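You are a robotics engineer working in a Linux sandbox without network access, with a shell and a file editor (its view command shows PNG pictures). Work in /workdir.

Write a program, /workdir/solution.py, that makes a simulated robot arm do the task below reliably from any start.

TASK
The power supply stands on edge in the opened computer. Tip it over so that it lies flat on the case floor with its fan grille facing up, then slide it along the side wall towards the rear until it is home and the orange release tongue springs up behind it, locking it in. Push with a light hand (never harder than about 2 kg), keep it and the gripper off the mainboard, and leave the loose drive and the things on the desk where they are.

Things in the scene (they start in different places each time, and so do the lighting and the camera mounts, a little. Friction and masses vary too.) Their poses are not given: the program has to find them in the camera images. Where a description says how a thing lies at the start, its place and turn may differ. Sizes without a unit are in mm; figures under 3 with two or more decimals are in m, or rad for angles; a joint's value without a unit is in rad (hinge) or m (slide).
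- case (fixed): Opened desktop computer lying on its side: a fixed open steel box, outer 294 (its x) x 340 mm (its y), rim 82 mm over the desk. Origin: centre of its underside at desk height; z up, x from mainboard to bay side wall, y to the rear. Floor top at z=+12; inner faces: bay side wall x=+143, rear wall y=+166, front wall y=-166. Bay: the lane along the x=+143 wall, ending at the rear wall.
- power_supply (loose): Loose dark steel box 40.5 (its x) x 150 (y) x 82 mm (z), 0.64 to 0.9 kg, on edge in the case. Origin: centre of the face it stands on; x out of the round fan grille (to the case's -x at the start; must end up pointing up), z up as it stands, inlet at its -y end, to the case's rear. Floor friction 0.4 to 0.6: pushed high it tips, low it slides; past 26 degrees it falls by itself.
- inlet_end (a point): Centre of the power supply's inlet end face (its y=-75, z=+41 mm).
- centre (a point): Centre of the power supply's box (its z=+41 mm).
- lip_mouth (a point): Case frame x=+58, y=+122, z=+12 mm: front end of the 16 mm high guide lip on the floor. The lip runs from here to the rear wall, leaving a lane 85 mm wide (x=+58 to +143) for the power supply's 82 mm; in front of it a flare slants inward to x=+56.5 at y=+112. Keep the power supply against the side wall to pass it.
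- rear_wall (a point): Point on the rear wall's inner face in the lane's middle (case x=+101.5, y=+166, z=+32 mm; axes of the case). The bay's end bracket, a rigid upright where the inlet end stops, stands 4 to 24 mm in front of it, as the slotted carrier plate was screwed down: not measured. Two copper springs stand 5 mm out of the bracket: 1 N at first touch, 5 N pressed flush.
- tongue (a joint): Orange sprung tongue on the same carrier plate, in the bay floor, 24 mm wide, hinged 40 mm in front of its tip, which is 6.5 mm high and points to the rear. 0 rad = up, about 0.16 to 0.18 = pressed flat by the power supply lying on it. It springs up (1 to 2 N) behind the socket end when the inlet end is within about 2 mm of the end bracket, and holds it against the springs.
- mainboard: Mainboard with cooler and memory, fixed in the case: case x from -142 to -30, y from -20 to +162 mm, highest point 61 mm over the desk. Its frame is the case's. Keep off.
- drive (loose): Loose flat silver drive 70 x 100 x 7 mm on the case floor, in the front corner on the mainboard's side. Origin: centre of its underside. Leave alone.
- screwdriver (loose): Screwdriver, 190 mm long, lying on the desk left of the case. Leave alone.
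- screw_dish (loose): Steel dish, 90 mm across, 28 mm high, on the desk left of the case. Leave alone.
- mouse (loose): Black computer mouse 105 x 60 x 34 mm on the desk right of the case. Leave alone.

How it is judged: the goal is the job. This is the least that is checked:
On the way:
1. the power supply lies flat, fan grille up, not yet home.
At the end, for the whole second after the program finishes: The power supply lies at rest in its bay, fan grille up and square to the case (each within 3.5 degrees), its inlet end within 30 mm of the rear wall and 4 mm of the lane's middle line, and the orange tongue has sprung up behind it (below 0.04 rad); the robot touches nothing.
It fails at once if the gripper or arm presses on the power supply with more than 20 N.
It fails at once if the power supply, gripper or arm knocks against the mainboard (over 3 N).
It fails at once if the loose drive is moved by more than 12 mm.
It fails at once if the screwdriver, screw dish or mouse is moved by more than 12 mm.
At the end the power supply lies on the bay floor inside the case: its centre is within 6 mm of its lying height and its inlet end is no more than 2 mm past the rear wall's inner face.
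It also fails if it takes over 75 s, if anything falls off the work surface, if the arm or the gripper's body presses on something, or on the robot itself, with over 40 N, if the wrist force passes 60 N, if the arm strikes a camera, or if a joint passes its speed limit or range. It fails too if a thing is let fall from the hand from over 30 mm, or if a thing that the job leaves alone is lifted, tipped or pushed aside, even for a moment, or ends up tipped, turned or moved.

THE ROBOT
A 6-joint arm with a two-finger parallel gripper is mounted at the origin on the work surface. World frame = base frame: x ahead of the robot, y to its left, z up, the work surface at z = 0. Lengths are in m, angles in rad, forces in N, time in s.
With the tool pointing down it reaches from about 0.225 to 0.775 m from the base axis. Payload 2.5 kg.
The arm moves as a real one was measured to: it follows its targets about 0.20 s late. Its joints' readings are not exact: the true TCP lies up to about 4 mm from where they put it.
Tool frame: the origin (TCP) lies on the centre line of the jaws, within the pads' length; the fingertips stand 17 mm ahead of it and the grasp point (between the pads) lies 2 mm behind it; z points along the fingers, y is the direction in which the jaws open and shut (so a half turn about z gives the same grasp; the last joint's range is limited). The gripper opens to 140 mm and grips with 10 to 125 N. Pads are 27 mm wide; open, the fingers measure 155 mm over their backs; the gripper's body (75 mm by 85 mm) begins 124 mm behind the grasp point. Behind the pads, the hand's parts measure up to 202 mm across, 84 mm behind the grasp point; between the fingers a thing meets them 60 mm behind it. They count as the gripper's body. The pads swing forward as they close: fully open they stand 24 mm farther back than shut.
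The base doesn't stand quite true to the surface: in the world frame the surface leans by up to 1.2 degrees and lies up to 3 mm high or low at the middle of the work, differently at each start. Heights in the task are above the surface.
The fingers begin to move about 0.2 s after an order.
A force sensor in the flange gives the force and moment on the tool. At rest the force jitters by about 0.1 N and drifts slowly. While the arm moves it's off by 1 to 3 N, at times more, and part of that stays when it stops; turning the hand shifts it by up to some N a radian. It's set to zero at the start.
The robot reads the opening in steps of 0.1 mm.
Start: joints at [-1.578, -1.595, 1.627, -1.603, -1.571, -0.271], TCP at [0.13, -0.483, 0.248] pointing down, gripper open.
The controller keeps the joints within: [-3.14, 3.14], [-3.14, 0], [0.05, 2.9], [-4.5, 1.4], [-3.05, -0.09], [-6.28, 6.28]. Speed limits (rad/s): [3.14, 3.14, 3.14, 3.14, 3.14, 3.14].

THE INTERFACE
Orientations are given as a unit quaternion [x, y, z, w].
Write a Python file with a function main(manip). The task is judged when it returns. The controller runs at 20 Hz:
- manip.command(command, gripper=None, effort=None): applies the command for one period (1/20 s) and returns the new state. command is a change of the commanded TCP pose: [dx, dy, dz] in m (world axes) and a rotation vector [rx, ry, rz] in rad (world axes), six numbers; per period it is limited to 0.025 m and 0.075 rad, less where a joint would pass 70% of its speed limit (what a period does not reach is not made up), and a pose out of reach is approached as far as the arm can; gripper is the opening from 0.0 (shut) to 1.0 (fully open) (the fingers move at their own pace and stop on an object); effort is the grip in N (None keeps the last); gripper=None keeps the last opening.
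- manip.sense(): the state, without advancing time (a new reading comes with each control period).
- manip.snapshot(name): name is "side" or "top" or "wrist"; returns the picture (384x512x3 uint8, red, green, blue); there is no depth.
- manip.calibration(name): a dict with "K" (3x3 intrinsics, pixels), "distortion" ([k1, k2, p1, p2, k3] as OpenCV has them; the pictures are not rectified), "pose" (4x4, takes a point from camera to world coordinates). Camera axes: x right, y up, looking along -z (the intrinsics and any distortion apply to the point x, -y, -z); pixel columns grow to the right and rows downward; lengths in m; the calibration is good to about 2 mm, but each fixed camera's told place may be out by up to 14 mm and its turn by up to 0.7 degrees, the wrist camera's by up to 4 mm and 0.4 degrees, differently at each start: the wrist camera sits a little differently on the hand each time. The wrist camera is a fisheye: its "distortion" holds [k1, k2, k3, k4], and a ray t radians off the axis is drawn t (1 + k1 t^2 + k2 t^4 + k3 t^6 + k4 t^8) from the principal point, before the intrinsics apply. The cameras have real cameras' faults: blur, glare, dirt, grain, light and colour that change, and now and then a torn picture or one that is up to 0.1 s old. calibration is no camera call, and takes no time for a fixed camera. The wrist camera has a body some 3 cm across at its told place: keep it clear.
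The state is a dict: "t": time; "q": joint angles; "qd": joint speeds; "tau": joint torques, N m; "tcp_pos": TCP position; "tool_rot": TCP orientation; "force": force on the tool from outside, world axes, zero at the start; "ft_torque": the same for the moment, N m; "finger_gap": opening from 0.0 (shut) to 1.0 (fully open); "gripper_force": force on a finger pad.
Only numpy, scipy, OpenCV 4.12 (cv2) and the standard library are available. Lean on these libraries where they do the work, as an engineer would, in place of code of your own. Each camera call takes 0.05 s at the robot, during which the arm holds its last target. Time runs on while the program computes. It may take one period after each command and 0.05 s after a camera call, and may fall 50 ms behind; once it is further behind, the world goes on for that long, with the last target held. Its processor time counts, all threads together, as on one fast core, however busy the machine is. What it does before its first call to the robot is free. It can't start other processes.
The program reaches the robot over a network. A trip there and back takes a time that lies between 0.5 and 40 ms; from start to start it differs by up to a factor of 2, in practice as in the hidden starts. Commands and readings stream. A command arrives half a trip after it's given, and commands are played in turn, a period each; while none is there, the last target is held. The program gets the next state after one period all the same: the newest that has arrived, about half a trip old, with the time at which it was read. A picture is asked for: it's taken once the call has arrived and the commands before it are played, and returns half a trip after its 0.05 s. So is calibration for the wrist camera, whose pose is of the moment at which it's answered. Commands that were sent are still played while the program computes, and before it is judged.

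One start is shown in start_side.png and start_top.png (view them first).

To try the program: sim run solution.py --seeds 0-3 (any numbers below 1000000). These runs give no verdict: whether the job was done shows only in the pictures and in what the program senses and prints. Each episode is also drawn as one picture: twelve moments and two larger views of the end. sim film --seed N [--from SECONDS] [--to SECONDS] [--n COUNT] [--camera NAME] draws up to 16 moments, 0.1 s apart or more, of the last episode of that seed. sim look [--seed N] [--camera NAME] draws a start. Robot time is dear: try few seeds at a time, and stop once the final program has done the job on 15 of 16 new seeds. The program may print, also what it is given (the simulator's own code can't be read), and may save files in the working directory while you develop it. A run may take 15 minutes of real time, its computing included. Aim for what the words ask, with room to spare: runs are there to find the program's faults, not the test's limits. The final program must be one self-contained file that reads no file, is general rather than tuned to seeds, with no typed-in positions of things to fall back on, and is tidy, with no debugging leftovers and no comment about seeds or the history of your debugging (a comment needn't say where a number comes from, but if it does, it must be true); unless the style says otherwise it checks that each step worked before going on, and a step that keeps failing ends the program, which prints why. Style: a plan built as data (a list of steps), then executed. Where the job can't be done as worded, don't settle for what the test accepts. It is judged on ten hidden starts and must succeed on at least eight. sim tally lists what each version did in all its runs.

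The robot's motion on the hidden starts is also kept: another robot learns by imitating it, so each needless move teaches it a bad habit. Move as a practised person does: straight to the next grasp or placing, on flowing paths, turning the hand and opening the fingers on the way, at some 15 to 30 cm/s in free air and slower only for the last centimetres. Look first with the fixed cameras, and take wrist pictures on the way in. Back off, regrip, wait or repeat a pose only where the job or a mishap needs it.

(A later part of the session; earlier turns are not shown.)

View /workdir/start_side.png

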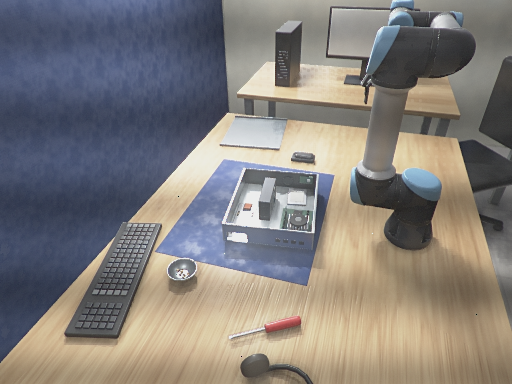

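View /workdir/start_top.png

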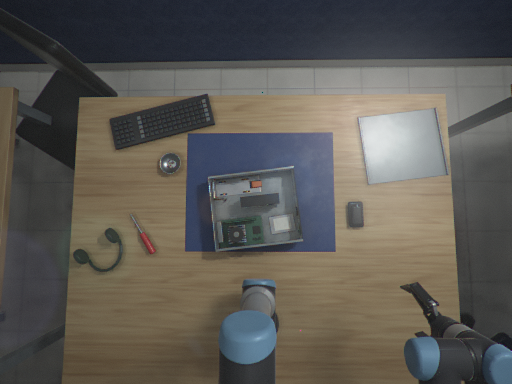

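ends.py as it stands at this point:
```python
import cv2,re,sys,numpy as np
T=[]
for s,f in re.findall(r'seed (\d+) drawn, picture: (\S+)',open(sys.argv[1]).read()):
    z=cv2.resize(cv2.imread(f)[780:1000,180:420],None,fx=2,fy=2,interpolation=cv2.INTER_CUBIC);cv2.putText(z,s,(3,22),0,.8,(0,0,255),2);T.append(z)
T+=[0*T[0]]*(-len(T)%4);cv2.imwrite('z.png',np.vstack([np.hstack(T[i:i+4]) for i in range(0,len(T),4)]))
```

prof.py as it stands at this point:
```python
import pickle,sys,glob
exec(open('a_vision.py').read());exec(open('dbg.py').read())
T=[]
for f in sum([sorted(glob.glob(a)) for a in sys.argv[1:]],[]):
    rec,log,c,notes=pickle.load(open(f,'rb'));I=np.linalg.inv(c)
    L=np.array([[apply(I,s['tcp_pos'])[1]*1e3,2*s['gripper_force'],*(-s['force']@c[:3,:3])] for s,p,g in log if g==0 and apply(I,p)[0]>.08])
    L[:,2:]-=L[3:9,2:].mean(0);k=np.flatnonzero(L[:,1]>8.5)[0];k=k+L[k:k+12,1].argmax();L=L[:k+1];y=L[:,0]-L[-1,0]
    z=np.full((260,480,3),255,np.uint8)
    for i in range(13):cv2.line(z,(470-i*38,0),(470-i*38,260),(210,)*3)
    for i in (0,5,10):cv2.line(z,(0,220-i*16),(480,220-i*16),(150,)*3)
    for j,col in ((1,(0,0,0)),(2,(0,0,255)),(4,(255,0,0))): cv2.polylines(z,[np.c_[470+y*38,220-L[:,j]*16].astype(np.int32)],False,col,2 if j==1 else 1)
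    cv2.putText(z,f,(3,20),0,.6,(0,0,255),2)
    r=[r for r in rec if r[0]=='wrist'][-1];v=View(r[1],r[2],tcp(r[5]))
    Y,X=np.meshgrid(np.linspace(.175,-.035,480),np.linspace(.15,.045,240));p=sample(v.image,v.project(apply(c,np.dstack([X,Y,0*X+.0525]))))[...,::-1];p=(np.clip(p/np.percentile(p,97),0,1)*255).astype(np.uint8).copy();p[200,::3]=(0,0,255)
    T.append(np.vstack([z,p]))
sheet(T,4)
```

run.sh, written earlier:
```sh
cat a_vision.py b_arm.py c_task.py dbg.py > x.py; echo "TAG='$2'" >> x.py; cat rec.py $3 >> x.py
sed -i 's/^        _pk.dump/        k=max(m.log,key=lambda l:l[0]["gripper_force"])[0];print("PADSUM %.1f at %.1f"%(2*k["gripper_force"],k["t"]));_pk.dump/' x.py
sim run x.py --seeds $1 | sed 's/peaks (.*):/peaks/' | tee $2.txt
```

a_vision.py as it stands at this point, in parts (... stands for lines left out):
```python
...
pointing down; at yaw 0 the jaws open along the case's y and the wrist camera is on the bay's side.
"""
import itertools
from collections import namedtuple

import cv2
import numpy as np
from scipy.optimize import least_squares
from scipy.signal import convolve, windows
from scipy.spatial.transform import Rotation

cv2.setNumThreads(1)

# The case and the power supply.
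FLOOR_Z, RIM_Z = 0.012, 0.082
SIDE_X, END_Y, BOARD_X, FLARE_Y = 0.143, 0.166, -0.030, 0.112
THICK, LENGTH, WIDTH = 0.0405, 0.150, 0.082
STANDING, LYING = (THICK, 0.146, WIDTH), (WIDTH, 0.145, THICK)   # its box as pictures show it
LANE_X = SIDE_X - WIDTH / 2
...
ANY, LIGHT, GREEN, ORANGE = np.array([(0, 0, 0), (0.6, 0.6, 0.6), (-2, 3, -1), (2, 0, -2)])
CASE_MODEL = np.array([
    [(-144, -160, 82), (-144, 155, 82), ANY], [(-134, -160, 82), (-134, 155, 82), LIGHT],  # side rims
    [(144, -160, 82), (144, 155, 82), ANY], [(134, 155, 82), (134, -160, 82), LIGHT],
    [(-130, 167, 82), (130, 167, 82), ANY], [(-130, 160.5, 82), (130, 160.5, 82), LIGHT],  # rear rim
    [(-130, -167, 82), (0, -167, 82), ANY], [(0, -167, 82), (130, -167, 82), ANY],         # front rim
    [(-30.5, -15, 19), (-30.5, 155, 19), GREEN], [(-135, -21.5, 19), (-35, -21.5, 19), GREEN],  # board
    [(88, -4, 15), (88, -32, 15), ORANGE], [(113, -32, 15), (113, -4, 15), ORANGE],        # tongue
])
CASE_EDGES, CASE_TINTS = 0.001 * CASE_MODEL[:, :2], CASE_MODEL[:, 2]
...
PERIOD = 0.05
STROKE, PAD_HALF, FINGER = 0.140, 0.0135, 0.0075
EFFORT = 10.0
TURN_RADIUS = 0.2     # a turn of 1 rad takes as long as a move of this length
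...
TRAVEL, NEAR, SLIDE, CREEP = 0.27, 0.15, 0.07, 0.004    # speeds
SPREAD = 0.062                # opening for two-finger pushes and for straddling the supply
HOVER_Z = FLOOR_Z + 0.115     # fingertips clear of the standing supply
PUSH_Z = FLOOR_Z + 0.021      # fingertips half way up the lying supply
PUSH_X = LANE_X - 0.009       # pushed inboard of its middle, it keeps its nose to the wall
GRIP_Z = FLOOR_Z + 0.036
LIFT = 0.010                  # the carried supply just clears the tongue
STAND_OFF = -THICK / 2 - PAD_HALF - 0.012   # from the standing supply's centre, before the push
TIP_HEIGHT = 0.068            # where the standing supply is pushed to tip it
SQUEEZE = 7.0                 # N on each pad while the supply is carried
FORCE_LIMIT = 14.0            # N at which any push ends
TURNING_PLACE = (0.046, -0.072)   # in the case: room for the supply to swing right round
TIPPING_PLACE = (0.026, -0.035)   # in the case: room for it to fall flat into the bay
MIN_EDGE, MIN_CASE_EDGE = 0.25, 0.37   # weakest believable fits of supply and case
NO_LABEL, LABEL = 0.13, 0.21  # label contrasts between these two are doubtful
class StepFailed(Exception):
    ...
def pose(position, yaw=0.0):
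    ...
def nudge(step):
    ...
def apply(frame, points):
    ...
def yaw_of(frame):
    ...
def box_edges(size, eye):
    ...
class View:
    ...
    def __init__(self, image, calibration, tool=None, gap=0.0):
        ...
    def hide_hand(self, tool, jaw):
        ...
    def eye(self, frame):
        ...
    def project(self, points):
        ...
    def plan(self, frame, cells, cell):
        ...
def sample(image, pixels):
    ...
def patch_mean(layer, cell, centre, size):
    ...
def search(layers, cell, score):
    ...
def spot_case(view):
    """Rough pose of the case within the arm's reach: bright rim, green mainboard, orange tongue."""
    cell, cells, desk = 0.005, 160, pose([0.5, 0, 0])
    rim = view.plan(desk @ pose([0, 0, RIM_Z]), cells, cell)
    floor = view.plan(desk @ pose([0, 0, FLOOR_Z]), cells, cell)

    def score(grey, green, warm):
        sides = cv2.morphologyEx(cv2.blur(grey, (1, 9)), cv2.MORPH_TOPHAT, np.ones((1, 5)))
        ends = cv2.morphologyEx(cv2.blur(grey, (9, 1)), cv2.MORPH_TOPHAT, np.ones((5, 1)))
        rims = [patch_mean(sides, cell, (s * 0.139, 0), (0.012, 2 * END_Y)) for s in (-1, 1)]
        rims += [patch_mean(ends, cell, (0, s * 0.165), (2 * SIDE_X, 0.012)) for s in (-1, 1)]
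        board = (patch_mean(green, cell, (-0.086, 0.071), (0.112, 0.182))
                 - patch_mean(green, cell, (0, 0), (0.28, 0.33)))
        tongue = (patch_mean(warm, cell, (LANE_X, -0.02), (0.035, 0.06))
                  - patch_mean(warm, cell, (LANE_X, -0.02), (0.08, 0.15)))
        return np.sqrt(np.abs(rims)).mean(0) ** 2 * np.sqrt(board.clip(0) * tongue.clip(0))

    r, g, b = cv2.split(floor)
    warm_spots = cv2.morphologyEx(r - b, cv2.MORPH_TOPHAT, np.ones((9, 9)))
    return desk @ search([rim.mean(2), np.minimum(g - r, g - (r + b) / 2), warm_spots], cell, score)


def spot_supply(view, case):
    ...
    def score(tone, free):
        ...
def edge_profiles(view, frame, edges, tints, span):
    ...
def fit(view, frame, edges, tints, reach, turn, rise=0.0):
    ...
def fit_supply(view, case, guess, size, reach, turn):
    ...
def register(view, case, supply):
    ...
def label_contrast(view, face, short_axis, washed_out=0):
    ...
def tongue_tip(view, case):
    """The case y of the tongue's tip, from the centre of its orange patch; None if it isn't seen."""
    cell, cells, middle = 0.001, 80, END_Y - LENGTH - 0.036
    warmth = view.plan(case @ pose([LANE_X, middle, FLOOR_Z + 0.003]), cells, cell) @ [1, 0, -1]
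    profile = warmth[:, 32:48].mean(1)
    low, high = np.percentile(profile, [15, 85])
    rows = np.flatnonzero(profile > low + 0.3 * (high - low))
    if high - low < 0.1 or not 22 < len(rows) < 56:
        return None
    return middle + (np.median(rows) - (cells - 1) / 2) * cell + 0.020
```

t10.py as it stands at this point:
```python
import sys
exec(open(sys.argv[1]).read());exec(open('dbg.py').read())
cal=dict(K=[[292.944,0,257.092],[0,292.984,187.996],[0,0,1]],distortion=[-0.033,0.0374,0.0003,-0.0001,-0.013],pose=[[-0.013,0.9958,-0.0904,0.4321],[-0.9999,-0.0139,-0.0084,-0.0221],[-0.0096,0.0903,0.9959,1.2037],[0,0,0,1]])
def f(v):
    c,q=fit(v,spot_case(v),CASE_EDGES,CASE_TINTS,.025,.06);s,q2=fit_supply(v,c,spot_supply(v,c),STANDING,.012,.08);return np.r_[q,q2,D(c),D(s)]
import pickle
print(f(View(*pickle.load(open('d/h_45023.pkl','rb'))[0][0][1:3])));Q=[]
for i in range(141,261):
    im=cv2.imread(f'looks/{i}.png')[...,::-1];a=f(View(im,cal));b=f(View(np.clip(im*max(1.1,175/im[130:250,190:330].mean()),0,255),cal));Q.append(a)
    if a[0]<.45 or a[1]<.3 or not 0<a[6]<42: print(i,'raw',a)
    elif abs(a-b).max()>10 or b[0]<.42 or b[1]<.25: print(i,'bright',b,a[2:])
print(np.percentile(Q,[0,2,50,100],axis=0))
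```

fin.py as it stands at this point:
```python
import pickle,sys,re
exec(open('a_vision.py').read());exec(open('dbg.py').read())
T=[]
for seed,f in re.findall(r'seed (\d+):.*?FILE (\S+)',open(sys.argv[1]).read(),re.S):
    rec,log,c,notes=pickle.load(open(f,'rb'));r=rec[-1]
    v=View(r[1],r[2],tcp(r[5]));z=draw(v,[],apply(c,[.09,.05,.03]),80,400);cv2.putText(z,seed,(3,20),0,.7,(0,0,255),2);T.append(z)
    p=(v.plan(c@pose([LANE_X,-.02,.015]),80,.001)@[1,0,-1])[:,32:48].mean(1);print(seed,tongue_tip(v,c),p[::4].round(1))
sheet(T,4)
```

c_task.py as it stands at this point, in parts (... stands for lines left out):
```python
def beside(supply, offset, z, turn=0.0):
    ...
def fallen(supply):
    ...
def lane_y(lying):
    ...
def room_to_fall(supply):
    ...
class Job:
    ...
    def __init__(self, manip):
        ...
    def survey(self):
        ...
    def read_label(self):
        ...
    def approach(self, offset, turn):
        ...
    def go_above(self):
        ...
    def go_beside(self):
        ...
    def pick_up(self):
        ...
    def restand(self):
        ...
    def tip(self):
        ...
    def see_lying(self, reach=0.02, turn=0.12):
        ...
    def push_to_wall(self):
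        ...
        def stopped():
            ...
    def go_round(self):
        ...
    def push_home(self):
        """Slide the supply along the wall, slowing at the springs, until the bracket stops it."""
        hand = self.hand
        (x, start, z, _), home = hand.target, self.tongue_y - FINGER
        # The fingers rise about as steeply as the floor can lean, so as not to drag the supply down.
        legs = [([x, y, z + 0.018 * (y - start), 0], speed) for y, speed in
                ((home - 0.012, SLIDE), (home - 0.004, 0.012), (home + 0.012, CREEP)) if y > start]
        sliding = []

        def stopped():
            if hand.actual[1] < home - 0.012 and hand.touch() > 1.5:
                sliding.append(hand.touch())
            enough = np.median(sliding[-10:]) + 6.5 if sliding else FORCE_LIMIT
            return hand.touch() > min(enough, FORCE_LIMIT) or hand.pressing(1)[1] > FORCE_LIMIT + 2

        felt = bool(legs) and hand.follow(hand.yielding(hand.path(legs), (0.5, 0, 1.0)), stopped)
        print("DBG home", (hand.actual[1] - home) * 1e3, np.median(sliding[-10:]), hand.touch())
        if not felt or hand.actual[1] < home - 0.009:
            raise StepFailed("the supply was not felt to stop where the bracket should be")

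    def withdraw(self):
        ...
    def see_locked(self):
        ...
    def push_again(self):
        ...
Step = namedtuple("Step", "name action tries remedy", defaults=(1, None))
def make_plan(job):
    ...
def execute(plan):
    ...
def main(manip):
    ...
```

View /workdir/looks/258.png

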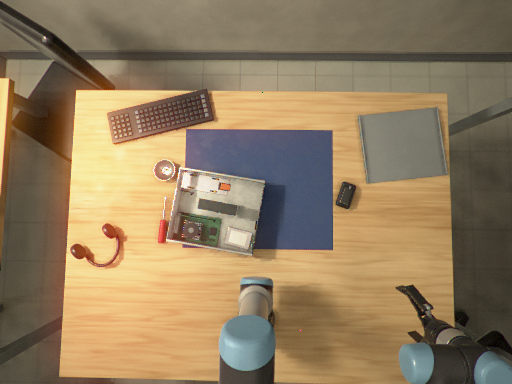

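```bash
cd /workdir; sed -i 's/np.sqrt(board.clip(0) \* tongue.clip(0))/np.sqrt((board.clip(0) + 0.02) * tongue.clip(0))/' a_vision.py; sed 's|np.minimum(g - r, g - (r + b) / 2)|g - (r + b) / 2|' a_vision.py > a_alt.py; sed -i 's/range(141,261)/[*range(1,261),1001]/' t10.py; export OMP_NUM_THREADS=1; python3 t10.py a_alt.py > o1.txt & python3 t10.py a_vision.py; wait; echo ALT; cat o1.txt
```

```text
[   0.47    0.36  510.9  -116.5     0.      7.1     6.4   -12.9    12.     -3.3 ]
152 raw [  0.52   0.29 449.7  -72.7    0.     1.5   35.6  -70.3   12.    14.7 ]
258 raw [  0.26   0.16 502.6  378.7    0.   -14.1   -0.6    0.1   12.     3.7 ]
1001 raw [   0.45    0.35  532.2  -100.2     0.      5.2     4.7   -13.5    12.     -3.1 ]
[[   0.26    0.16  411.2  -185.4     0.    -14.1    -0.6   -70.3    12.    -34.4 ]
 [   0.51    0.34  427.18 -169.56    0.    -12.52    5.6   -61.36   12.    -22.06]
 [   0.61    0.43  514.7    -8.4     0.     -0.9    20.7    -7.4    12.     -1.3 ]
 [   0.68    0.59  625.    378.7     0.     11.3    40.9    26.2    12.     32.6 ]]
ALT
[   0.47    0.36  510.9  -116.5     0.      7.1     6.4   -12.9    12.     -3.3 ]
152 raw [  0.52   0.29 449.7  -72.7    0.     1.5   35.6  -70.3   12.    14.7 ]
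1001 raw [   0.45    0.35  532.2  -100.2     0.      5.2     4.7   -13.5    12.     -3.1 ]
[[   0.45    0.29  411.2  -185.4     0.    -13.6     4.1   -70.3    12.    -34.4 ]
 [   0.51    0.34  427.18 -169.56    0.    -12.18    5.66  -61.36   12.    -22.06]
 [   0.61    0.43  514.7    -8.4     0.     -0.9    20.7    -7.4    12.     -1.3 ]
 [   0.68    0.59  625.    175.4     0.     11.3    40.9    26.2    12.     32.6 ]]
```

```bash
cd /workdir; cp a_alt.py a_vision.py; cat a_vision.py b_arm.py c_task.py | grep -v '"DBG' > solution.py; sim run solution.py --seeds 2000-2007 | sed 's/peaks (.*):/peaks/' | tee g.txt | grep -v "drawn\|printed"; python3 ends.py g.txt
```

View /workdir/z.png

```text
seed 2000: ran (17.28 s, 0.19 s of it while the program computed)
  peaks {'wrist_N': 11.36, 'joint_speed': 0.21}
    The power supply is home and the tongue is up.
seed 2001: ran (26.54 s, 0.24 s of it while the program computed)
  peaks {'wrist_N': 12.58, 'joint_speed': 0.43}
    The power supply is home and the tongue is up.
seed 2002: ran (16.57 s, 0.24 s of it while the program computed)
  peaks {'wrist_N': 12.05, 'joint_speed': 0.26}
    The power supply is home and the tongue is up.
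seed 2003: ran (16.74 s, 0.2 s of it while the program computed)
  peaks {'wrist_N': 7.51, 'joint_speed': 0.44}
    see that it lies grille up, try 1 of 3: the supply lies with its grille down
    see that it lies grille up, try 2 of 3: the supply lies with its grille down
    see that it lies grille up, try 3 of 3: the supply lies with its grille down
    Stopped: could not see that it lies grille up.
seed 2004: ran (16.6 s, 0.17 s of it while the program computed)
  peaks {'wrist_N': 11.57, 'joint_speed': 0.22}
    The power supply is home and the tongue is up.
seed 2005: ran (17.03 s, 0.09 s of it while the program computed)
  peaks {'wrist_N': 12.48, 'joint_speed': 0.24}
    The power supply is home and the tongue is up.
seed 2006: ran (16.56 s, 0.24 s of it while the program computed)
  peaks {'wrist_N': 12.56, 'joint_speed': 0.22}
    The power supply is home and the tongue is up.
seed 2007: ran (27.47 s, 0.25 s of it while the program computed)
  peaks {'wrist_N': 10.94, 'joint_speed': 0.43}
    The power supply is home and the tongue is up.
8 run
```

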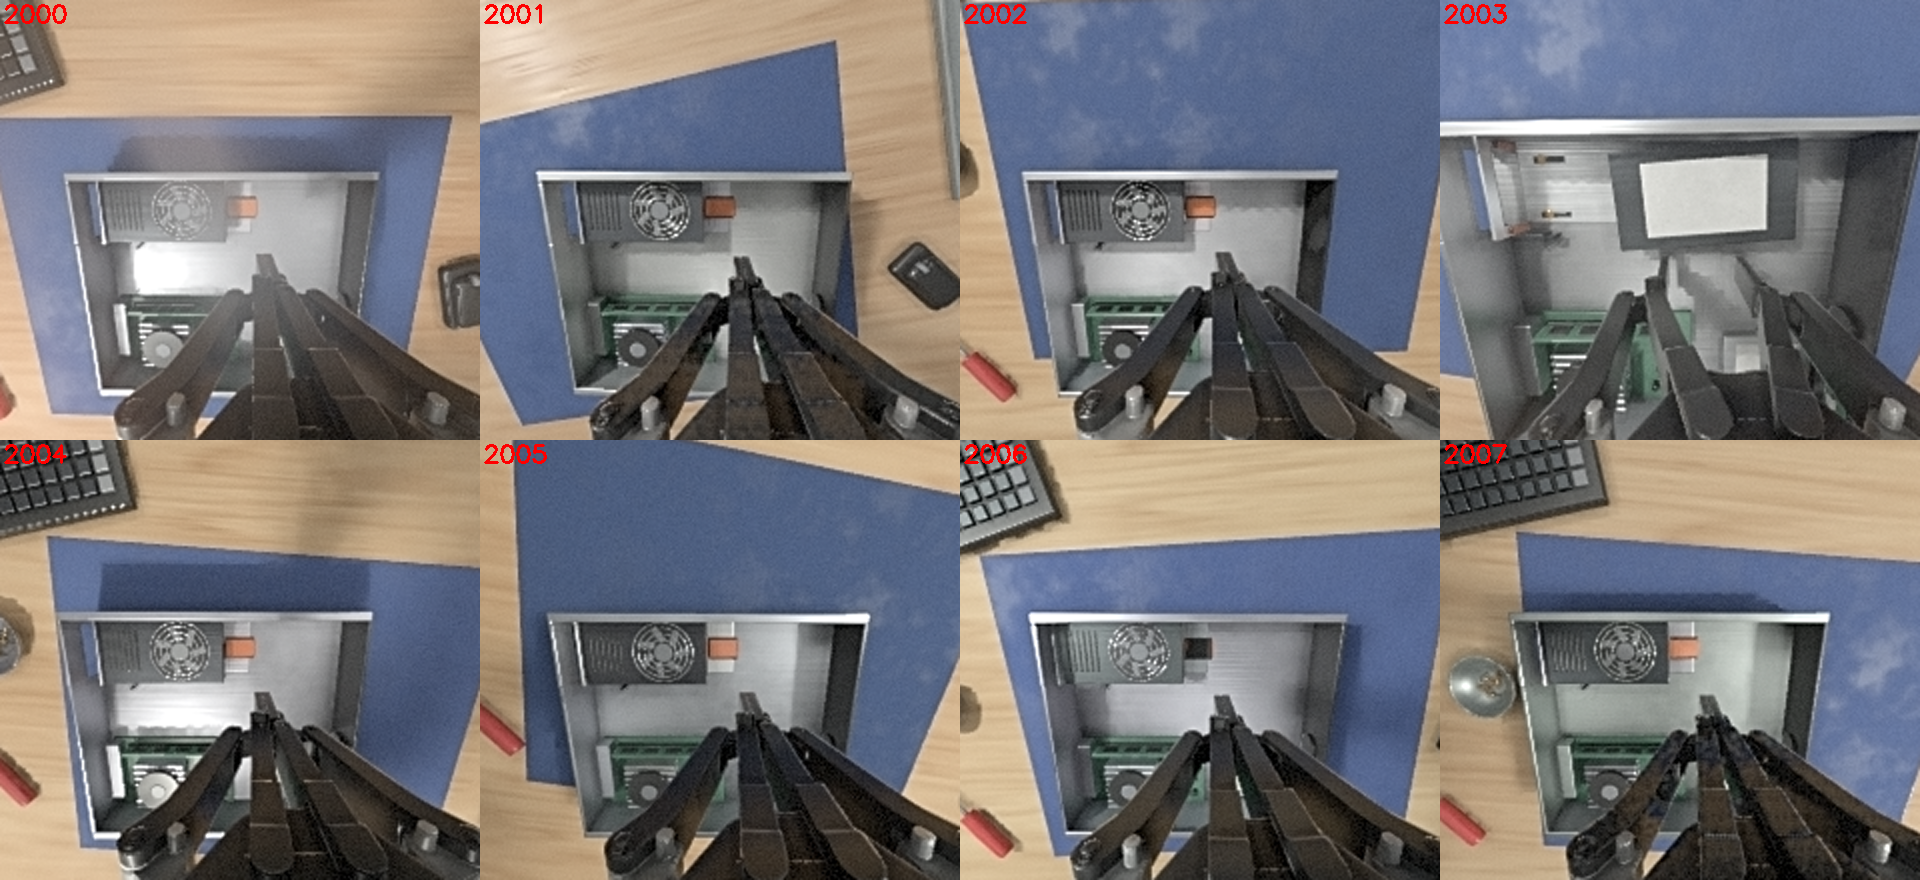

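```bash
cd /workdir; bash run.sh 2003,2006 i; grep -A30 "seed 2006" i.txt > h2.txt; python3 fin.py h2.txt; f=$(grep FILE i.txt | tail -1 | awk '{print $2}'); python3 prof.py $f; cp z.png z3.png; python3 - <<'E'
import pickle,re
exec(open('a_vision.py').read());exec(open('dbg.py').read())
rec,log,c,notes=pickle.load(open(re.search(r'FILE (\S+)',open('i.txt').read()).group(1),'rb'));T=[]
for i in range(5):
    r=rec[i];v=View(r[1],r[2],tcp(r[5]) if i>1 else None);n=[n for n in notes if n[0]==i][-1]
    T.append(np.vstack([draw(v,E,apply(c,[.02,-.02,.05]),50 if i<3 else 120,384) for E in ([],[(n[3][0],n[2])])]))
cv2.imwrite('z.png',np.vstack([np.hstack(T),cv2.imread('z3.png')]))
E
```

View /workdir/z.png

```text
seed 2003: ran (16.82 s, 0.28 s of it while the program computed)
  peaks {'wrist_N': 7.51, 'joint_speed': 0.44}
  printed:
    DBG label [0.06]
    DBG [465.2   0.8  -3.3  11.2] [25.5 17.2 12.   7. ] 0.5916046 0.4574288 -0.0064999999999999815
    DBG held 16.06000006198883 [0.34 0.38 7.88] 0.040087931978646664
    DBG landed 2.0381171494306267
    DBG [458.9   0.8  -4.   11.6] [ 29.2 -32.9  12.   -0.8] 0.599135 0.5727359 -0.005999999999999981
    DBG lying [ 90.4 -33.7  12.   -0.8] [104.  -30.1  12.    3.2] 0.4849142 0.45536575
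    see that it lies grille up, try 1 of 3: the supply lies with its grille down
    DBG lying [ 90.4 -33.7  12.   -0.8] [103.7 -29.8  12.    3.2] 0.48521942 0.5481489
    see that it lies grille up, try 2 of 3: the supply lies with its grille down
    DBG lying [ 90.4 -33.7  12.   -0.8] [103.6 -29.8  12.    3.2] 0.4841135 0.5701031
    see that it lies grille up, try 3 of 3: the supply lies with its grille down
    Stopped: could not see that it lies grille up.
    PADSUM 16.1 at 6.8
    FILE d/i_68171.pkl
seed 2006: ran (16.4 s, 0.18 s of it while the program computed)
  peaks {'wrist_N': 12.86, 'joint_speed': 0.22}
  printed:
    DBG label [-0.   -0.11]
    DBG [544.1  49.8  -1.8  -2.9] [13.3 13.9 12.  -0.7] 0.650616 0.5942003 0.008500000000000018
    DBG lying [74.5 13.2 12.  -0.7] [76.1 11.6 12.  -1.3] 0.5685908 -0.10279691
    DBG wall -0.42259441543379683
    DBG lying [102.   11.6  12.    0. ] [100.8  11.   12.   -0.3] 0.6047298 -0.05597171
    DBG home -6.191002062292842 3.2846973078267183 12.292658187216148
    The power supply is home and the tongue is up.
    PADSUM 13.5 at 13.7
    FILE d/i_16196.pkl
seed 2003 drawn, picture: /workdir/pics/film_65_2003.png
seed 2006 drawn, picture: /workdir/pics/film_65_2006.png
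2 run
2006 0.009000000000000018 [-0.  -0.   0.  -0.  -0.   0.   0.2  0.4  0.1  0.  -0.  -0.   0.1 -0.1  0.1  0.3  0.2  0.1 -0.  -0. ]
```

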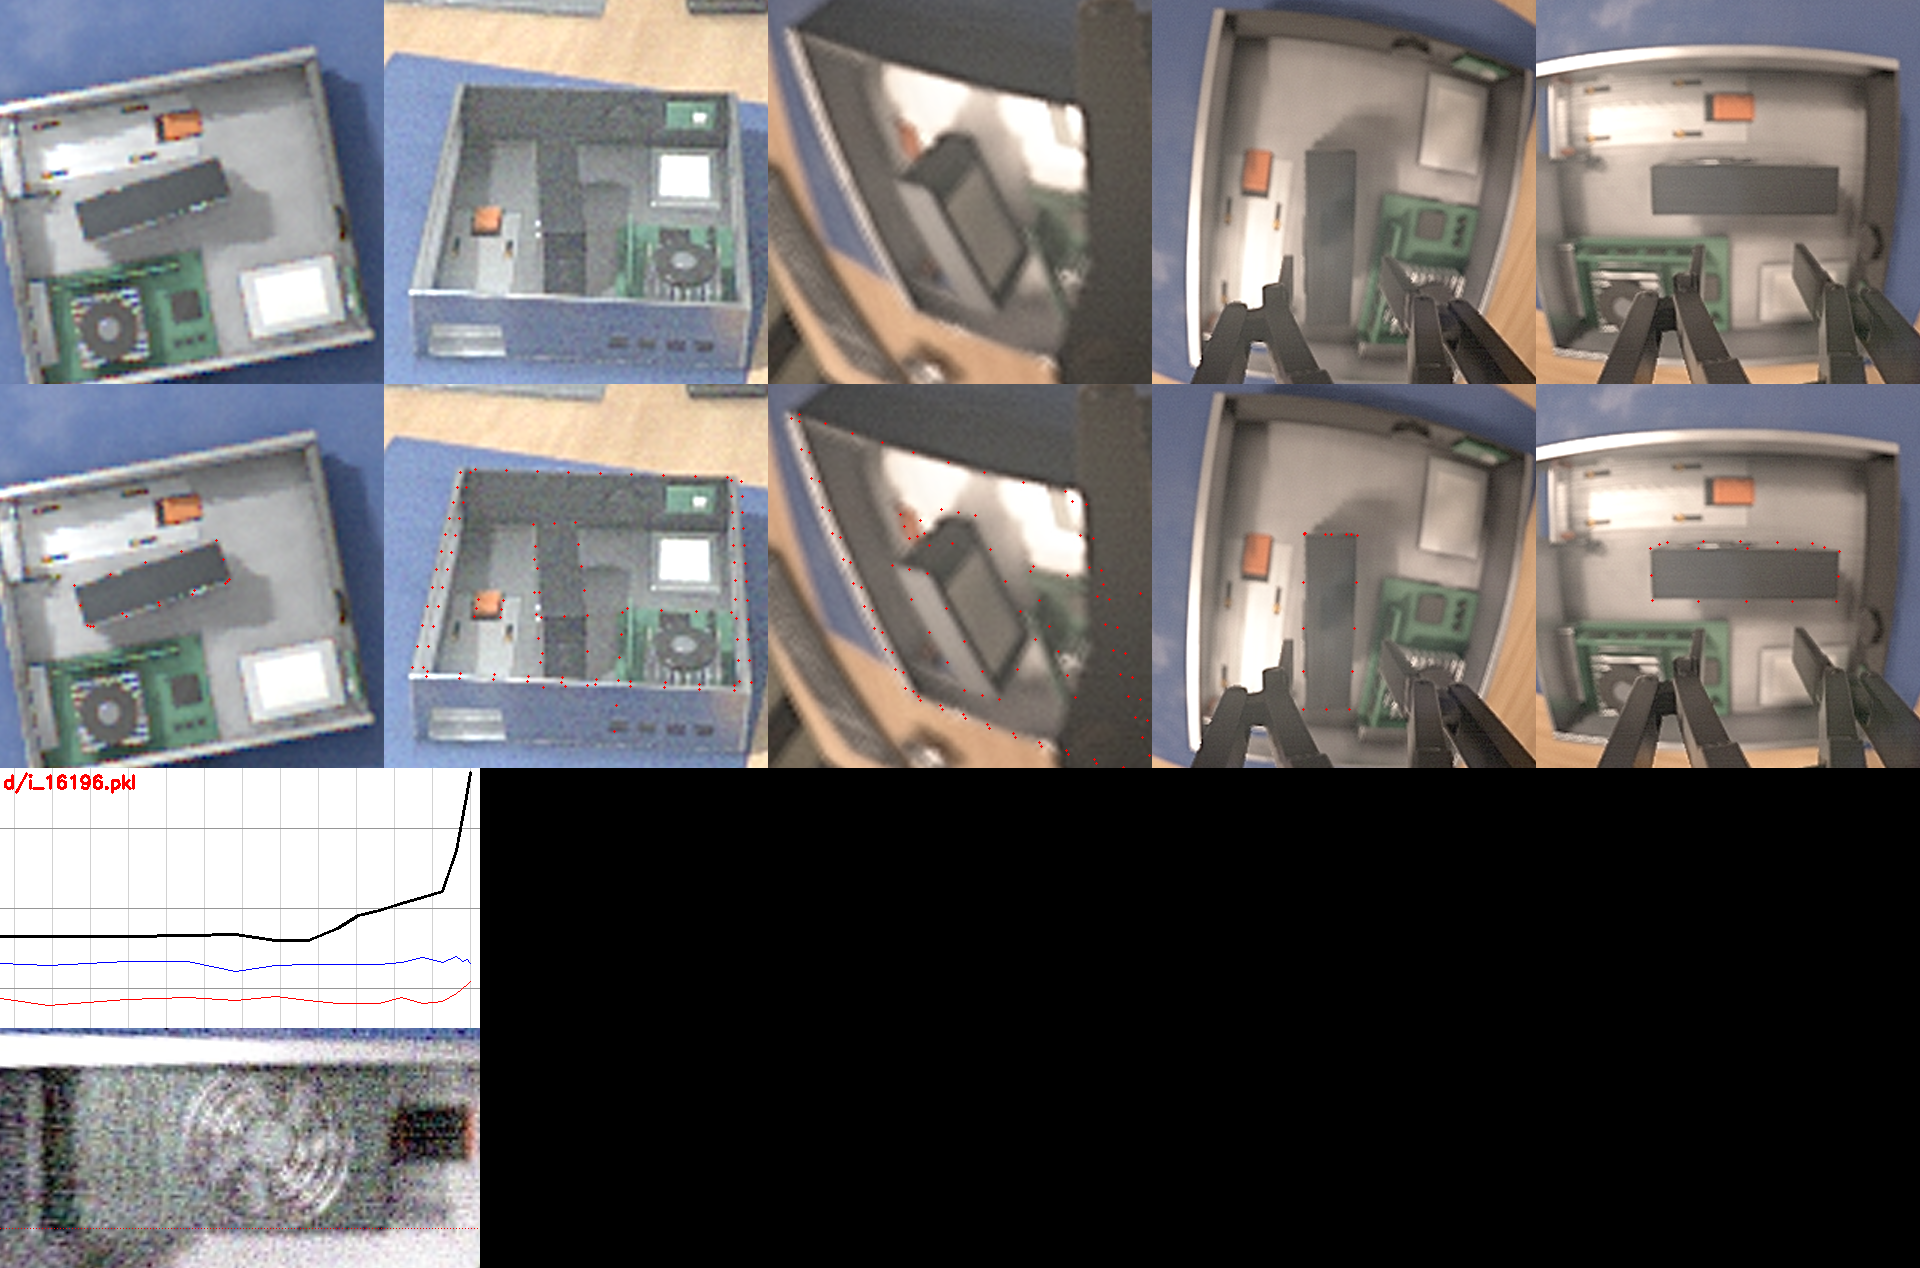

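```bash
cd /workdir; python3 - <<'E'
s=open('a_vision.py').read()
s=s.replace("from scipy.optimize","from scipy import ndimage\nfrom scipy.optimize")
s=s.replace("    rows = np.flatnonzero(profile > low + 0.3 * (high - low))\n","    patches, count = ndimage.label(profile > low + 0.3 * (high - low))\n    rows = max((np.flatnonzero(patches == i + 1) for i in range(count)), key=len, default=[])\n").replace("from the centre of its orange patch; None if it isn't seen","from its unbroken orange patch; None if there is none")
open('a_vision.py','w').write(s)
E
sed -i 's/hand.target, self.tongue_y - FINGER$/hand.target, self.tongue_y - FINGER - 0.001/' c_task.py
cat c.txt h.txt h2.txt b.txt > all.txt; python3 fin.py all.txt | cut -c1-16 | tr '\n' ';'
for s in $(seq 81 260) 2003; do f=$(sim look --seed $s --camera wrist | cut -d' ' -f2); mv $f looks/w$s.png; done
for s in $(seq 1 260) 2003; do f=$(sim look --seed $s --camera side | cut -d' ' -f2); mv $f looks/s$s.png; done; mv $(sim look --seed 2003 --camera top | cut -d' ' -f2) looks/2003.png
cat > ds.py <<'E'
exec(open('a_vision.py').read());exec(open('dbg.py').read())
import pickle,multiprocessing as mp
rec=pickle.load(open('d/c_37148.pkl','rb'))[0]
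def mk(i,k): return View(cv2.imread('looks/%s%d.png'%(['','s','w'][k],i))[...,::-1],rec[k][2],*((tcp(rec[2][5]),.14) if k==2 else ()))
def one(i):
    v=mk(i,0);c,q=fit(v,spot_case(v),CASE_EDGES,CASE_TINTS,.025,.06);s,_=fit_supply(v,c,spot_supply(v,c),STANDING,.012,.08);o=[]
    for k in (1,2):
        v=mk(i,k);b=apply(s,box_edges(STANDING,v.eye(c@s)));E=np.vstack([CASE_EDGES,b]);T=np.vstack([CASE_TINTS]+[ANY]*len(b))
        cc=max((fit(v,c@pose([x,y,0]),E,T,.036,.035) for x in(-.03,0,.03) for y in(-.04,0,.04)),key=lambda r:r[1])[0]
        F=cc@s@pose([-THICK/2,0,WIDTH/2]);e=v.eye(F);o.append((F,-e[0]/np.linalg.norm(e)))
    return i,s,o
if __name__=='__main__': pickle.dump(mp.Pool(4).map(one,[*range(1,261),2003]),open('ds.pkl','wb'))
E
OMP_NUM_THREADS=1 python3 ds.py
cat > ds2.py <<'E'
from ds import *
R=[]
for i,s,o in pickle.load(open('ds.pkl','rb')):
    V=[mk(i,1),mk(i,2)];sc=max([label_contrast(v,F,2) for v,(F,e) in zip(V,o) if e>.12]+[-1])
    z=np.hstack([draw(v,[],F[:3,3],22,88) for v,(F,e) in zip(V,o)]);cv2.putText(z,'%d %.2f'%(i,sc),(2,11),0,.4,(0,0,255),1);R.append((sc,i,z))
R.sort(key=lambda r:-r[0]);sheet([r[2] for r in R[:132]],11);sheet([r[2] for r in R[132:]],11,'z2.png');print([r[1] for r in R[:70]])
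E
python3 ds2.py
```

View /workdir/z.png

View /workdir/z2.png

```text
0 0.009500000000;2 0.003500000000;37 0.00150000000;78 0.00050000000;31 -0.0109999999;57 -0.0109999999;1001 -0.00749999;1005 None [-0.  ;1007 0.007500000;2006 None [-0.  ;0 None [ 0.   0.;64 -0.0004999999;2 0.002000000000;50 0.00100000000;[64, 154, 40, 205, 194, 43, 190, 165, 204, 97, 252, 129, 244, 37, 237, 113, 71, 228, 235, 197, 172, 206, 195, 136, 214, 77, 109, 208, 13, 67, 249, 88, 20, 108, 63, 156, 101, 130, 226, 60, 39, 18, 106, 236, 213, 15, 148, 28, 141, 123, 192, 146, 102, 49, 82, 232, 65, 152, 227, 160, 218, 169, 245, 5, 259, 57, 157, 250, 198, 221]
```

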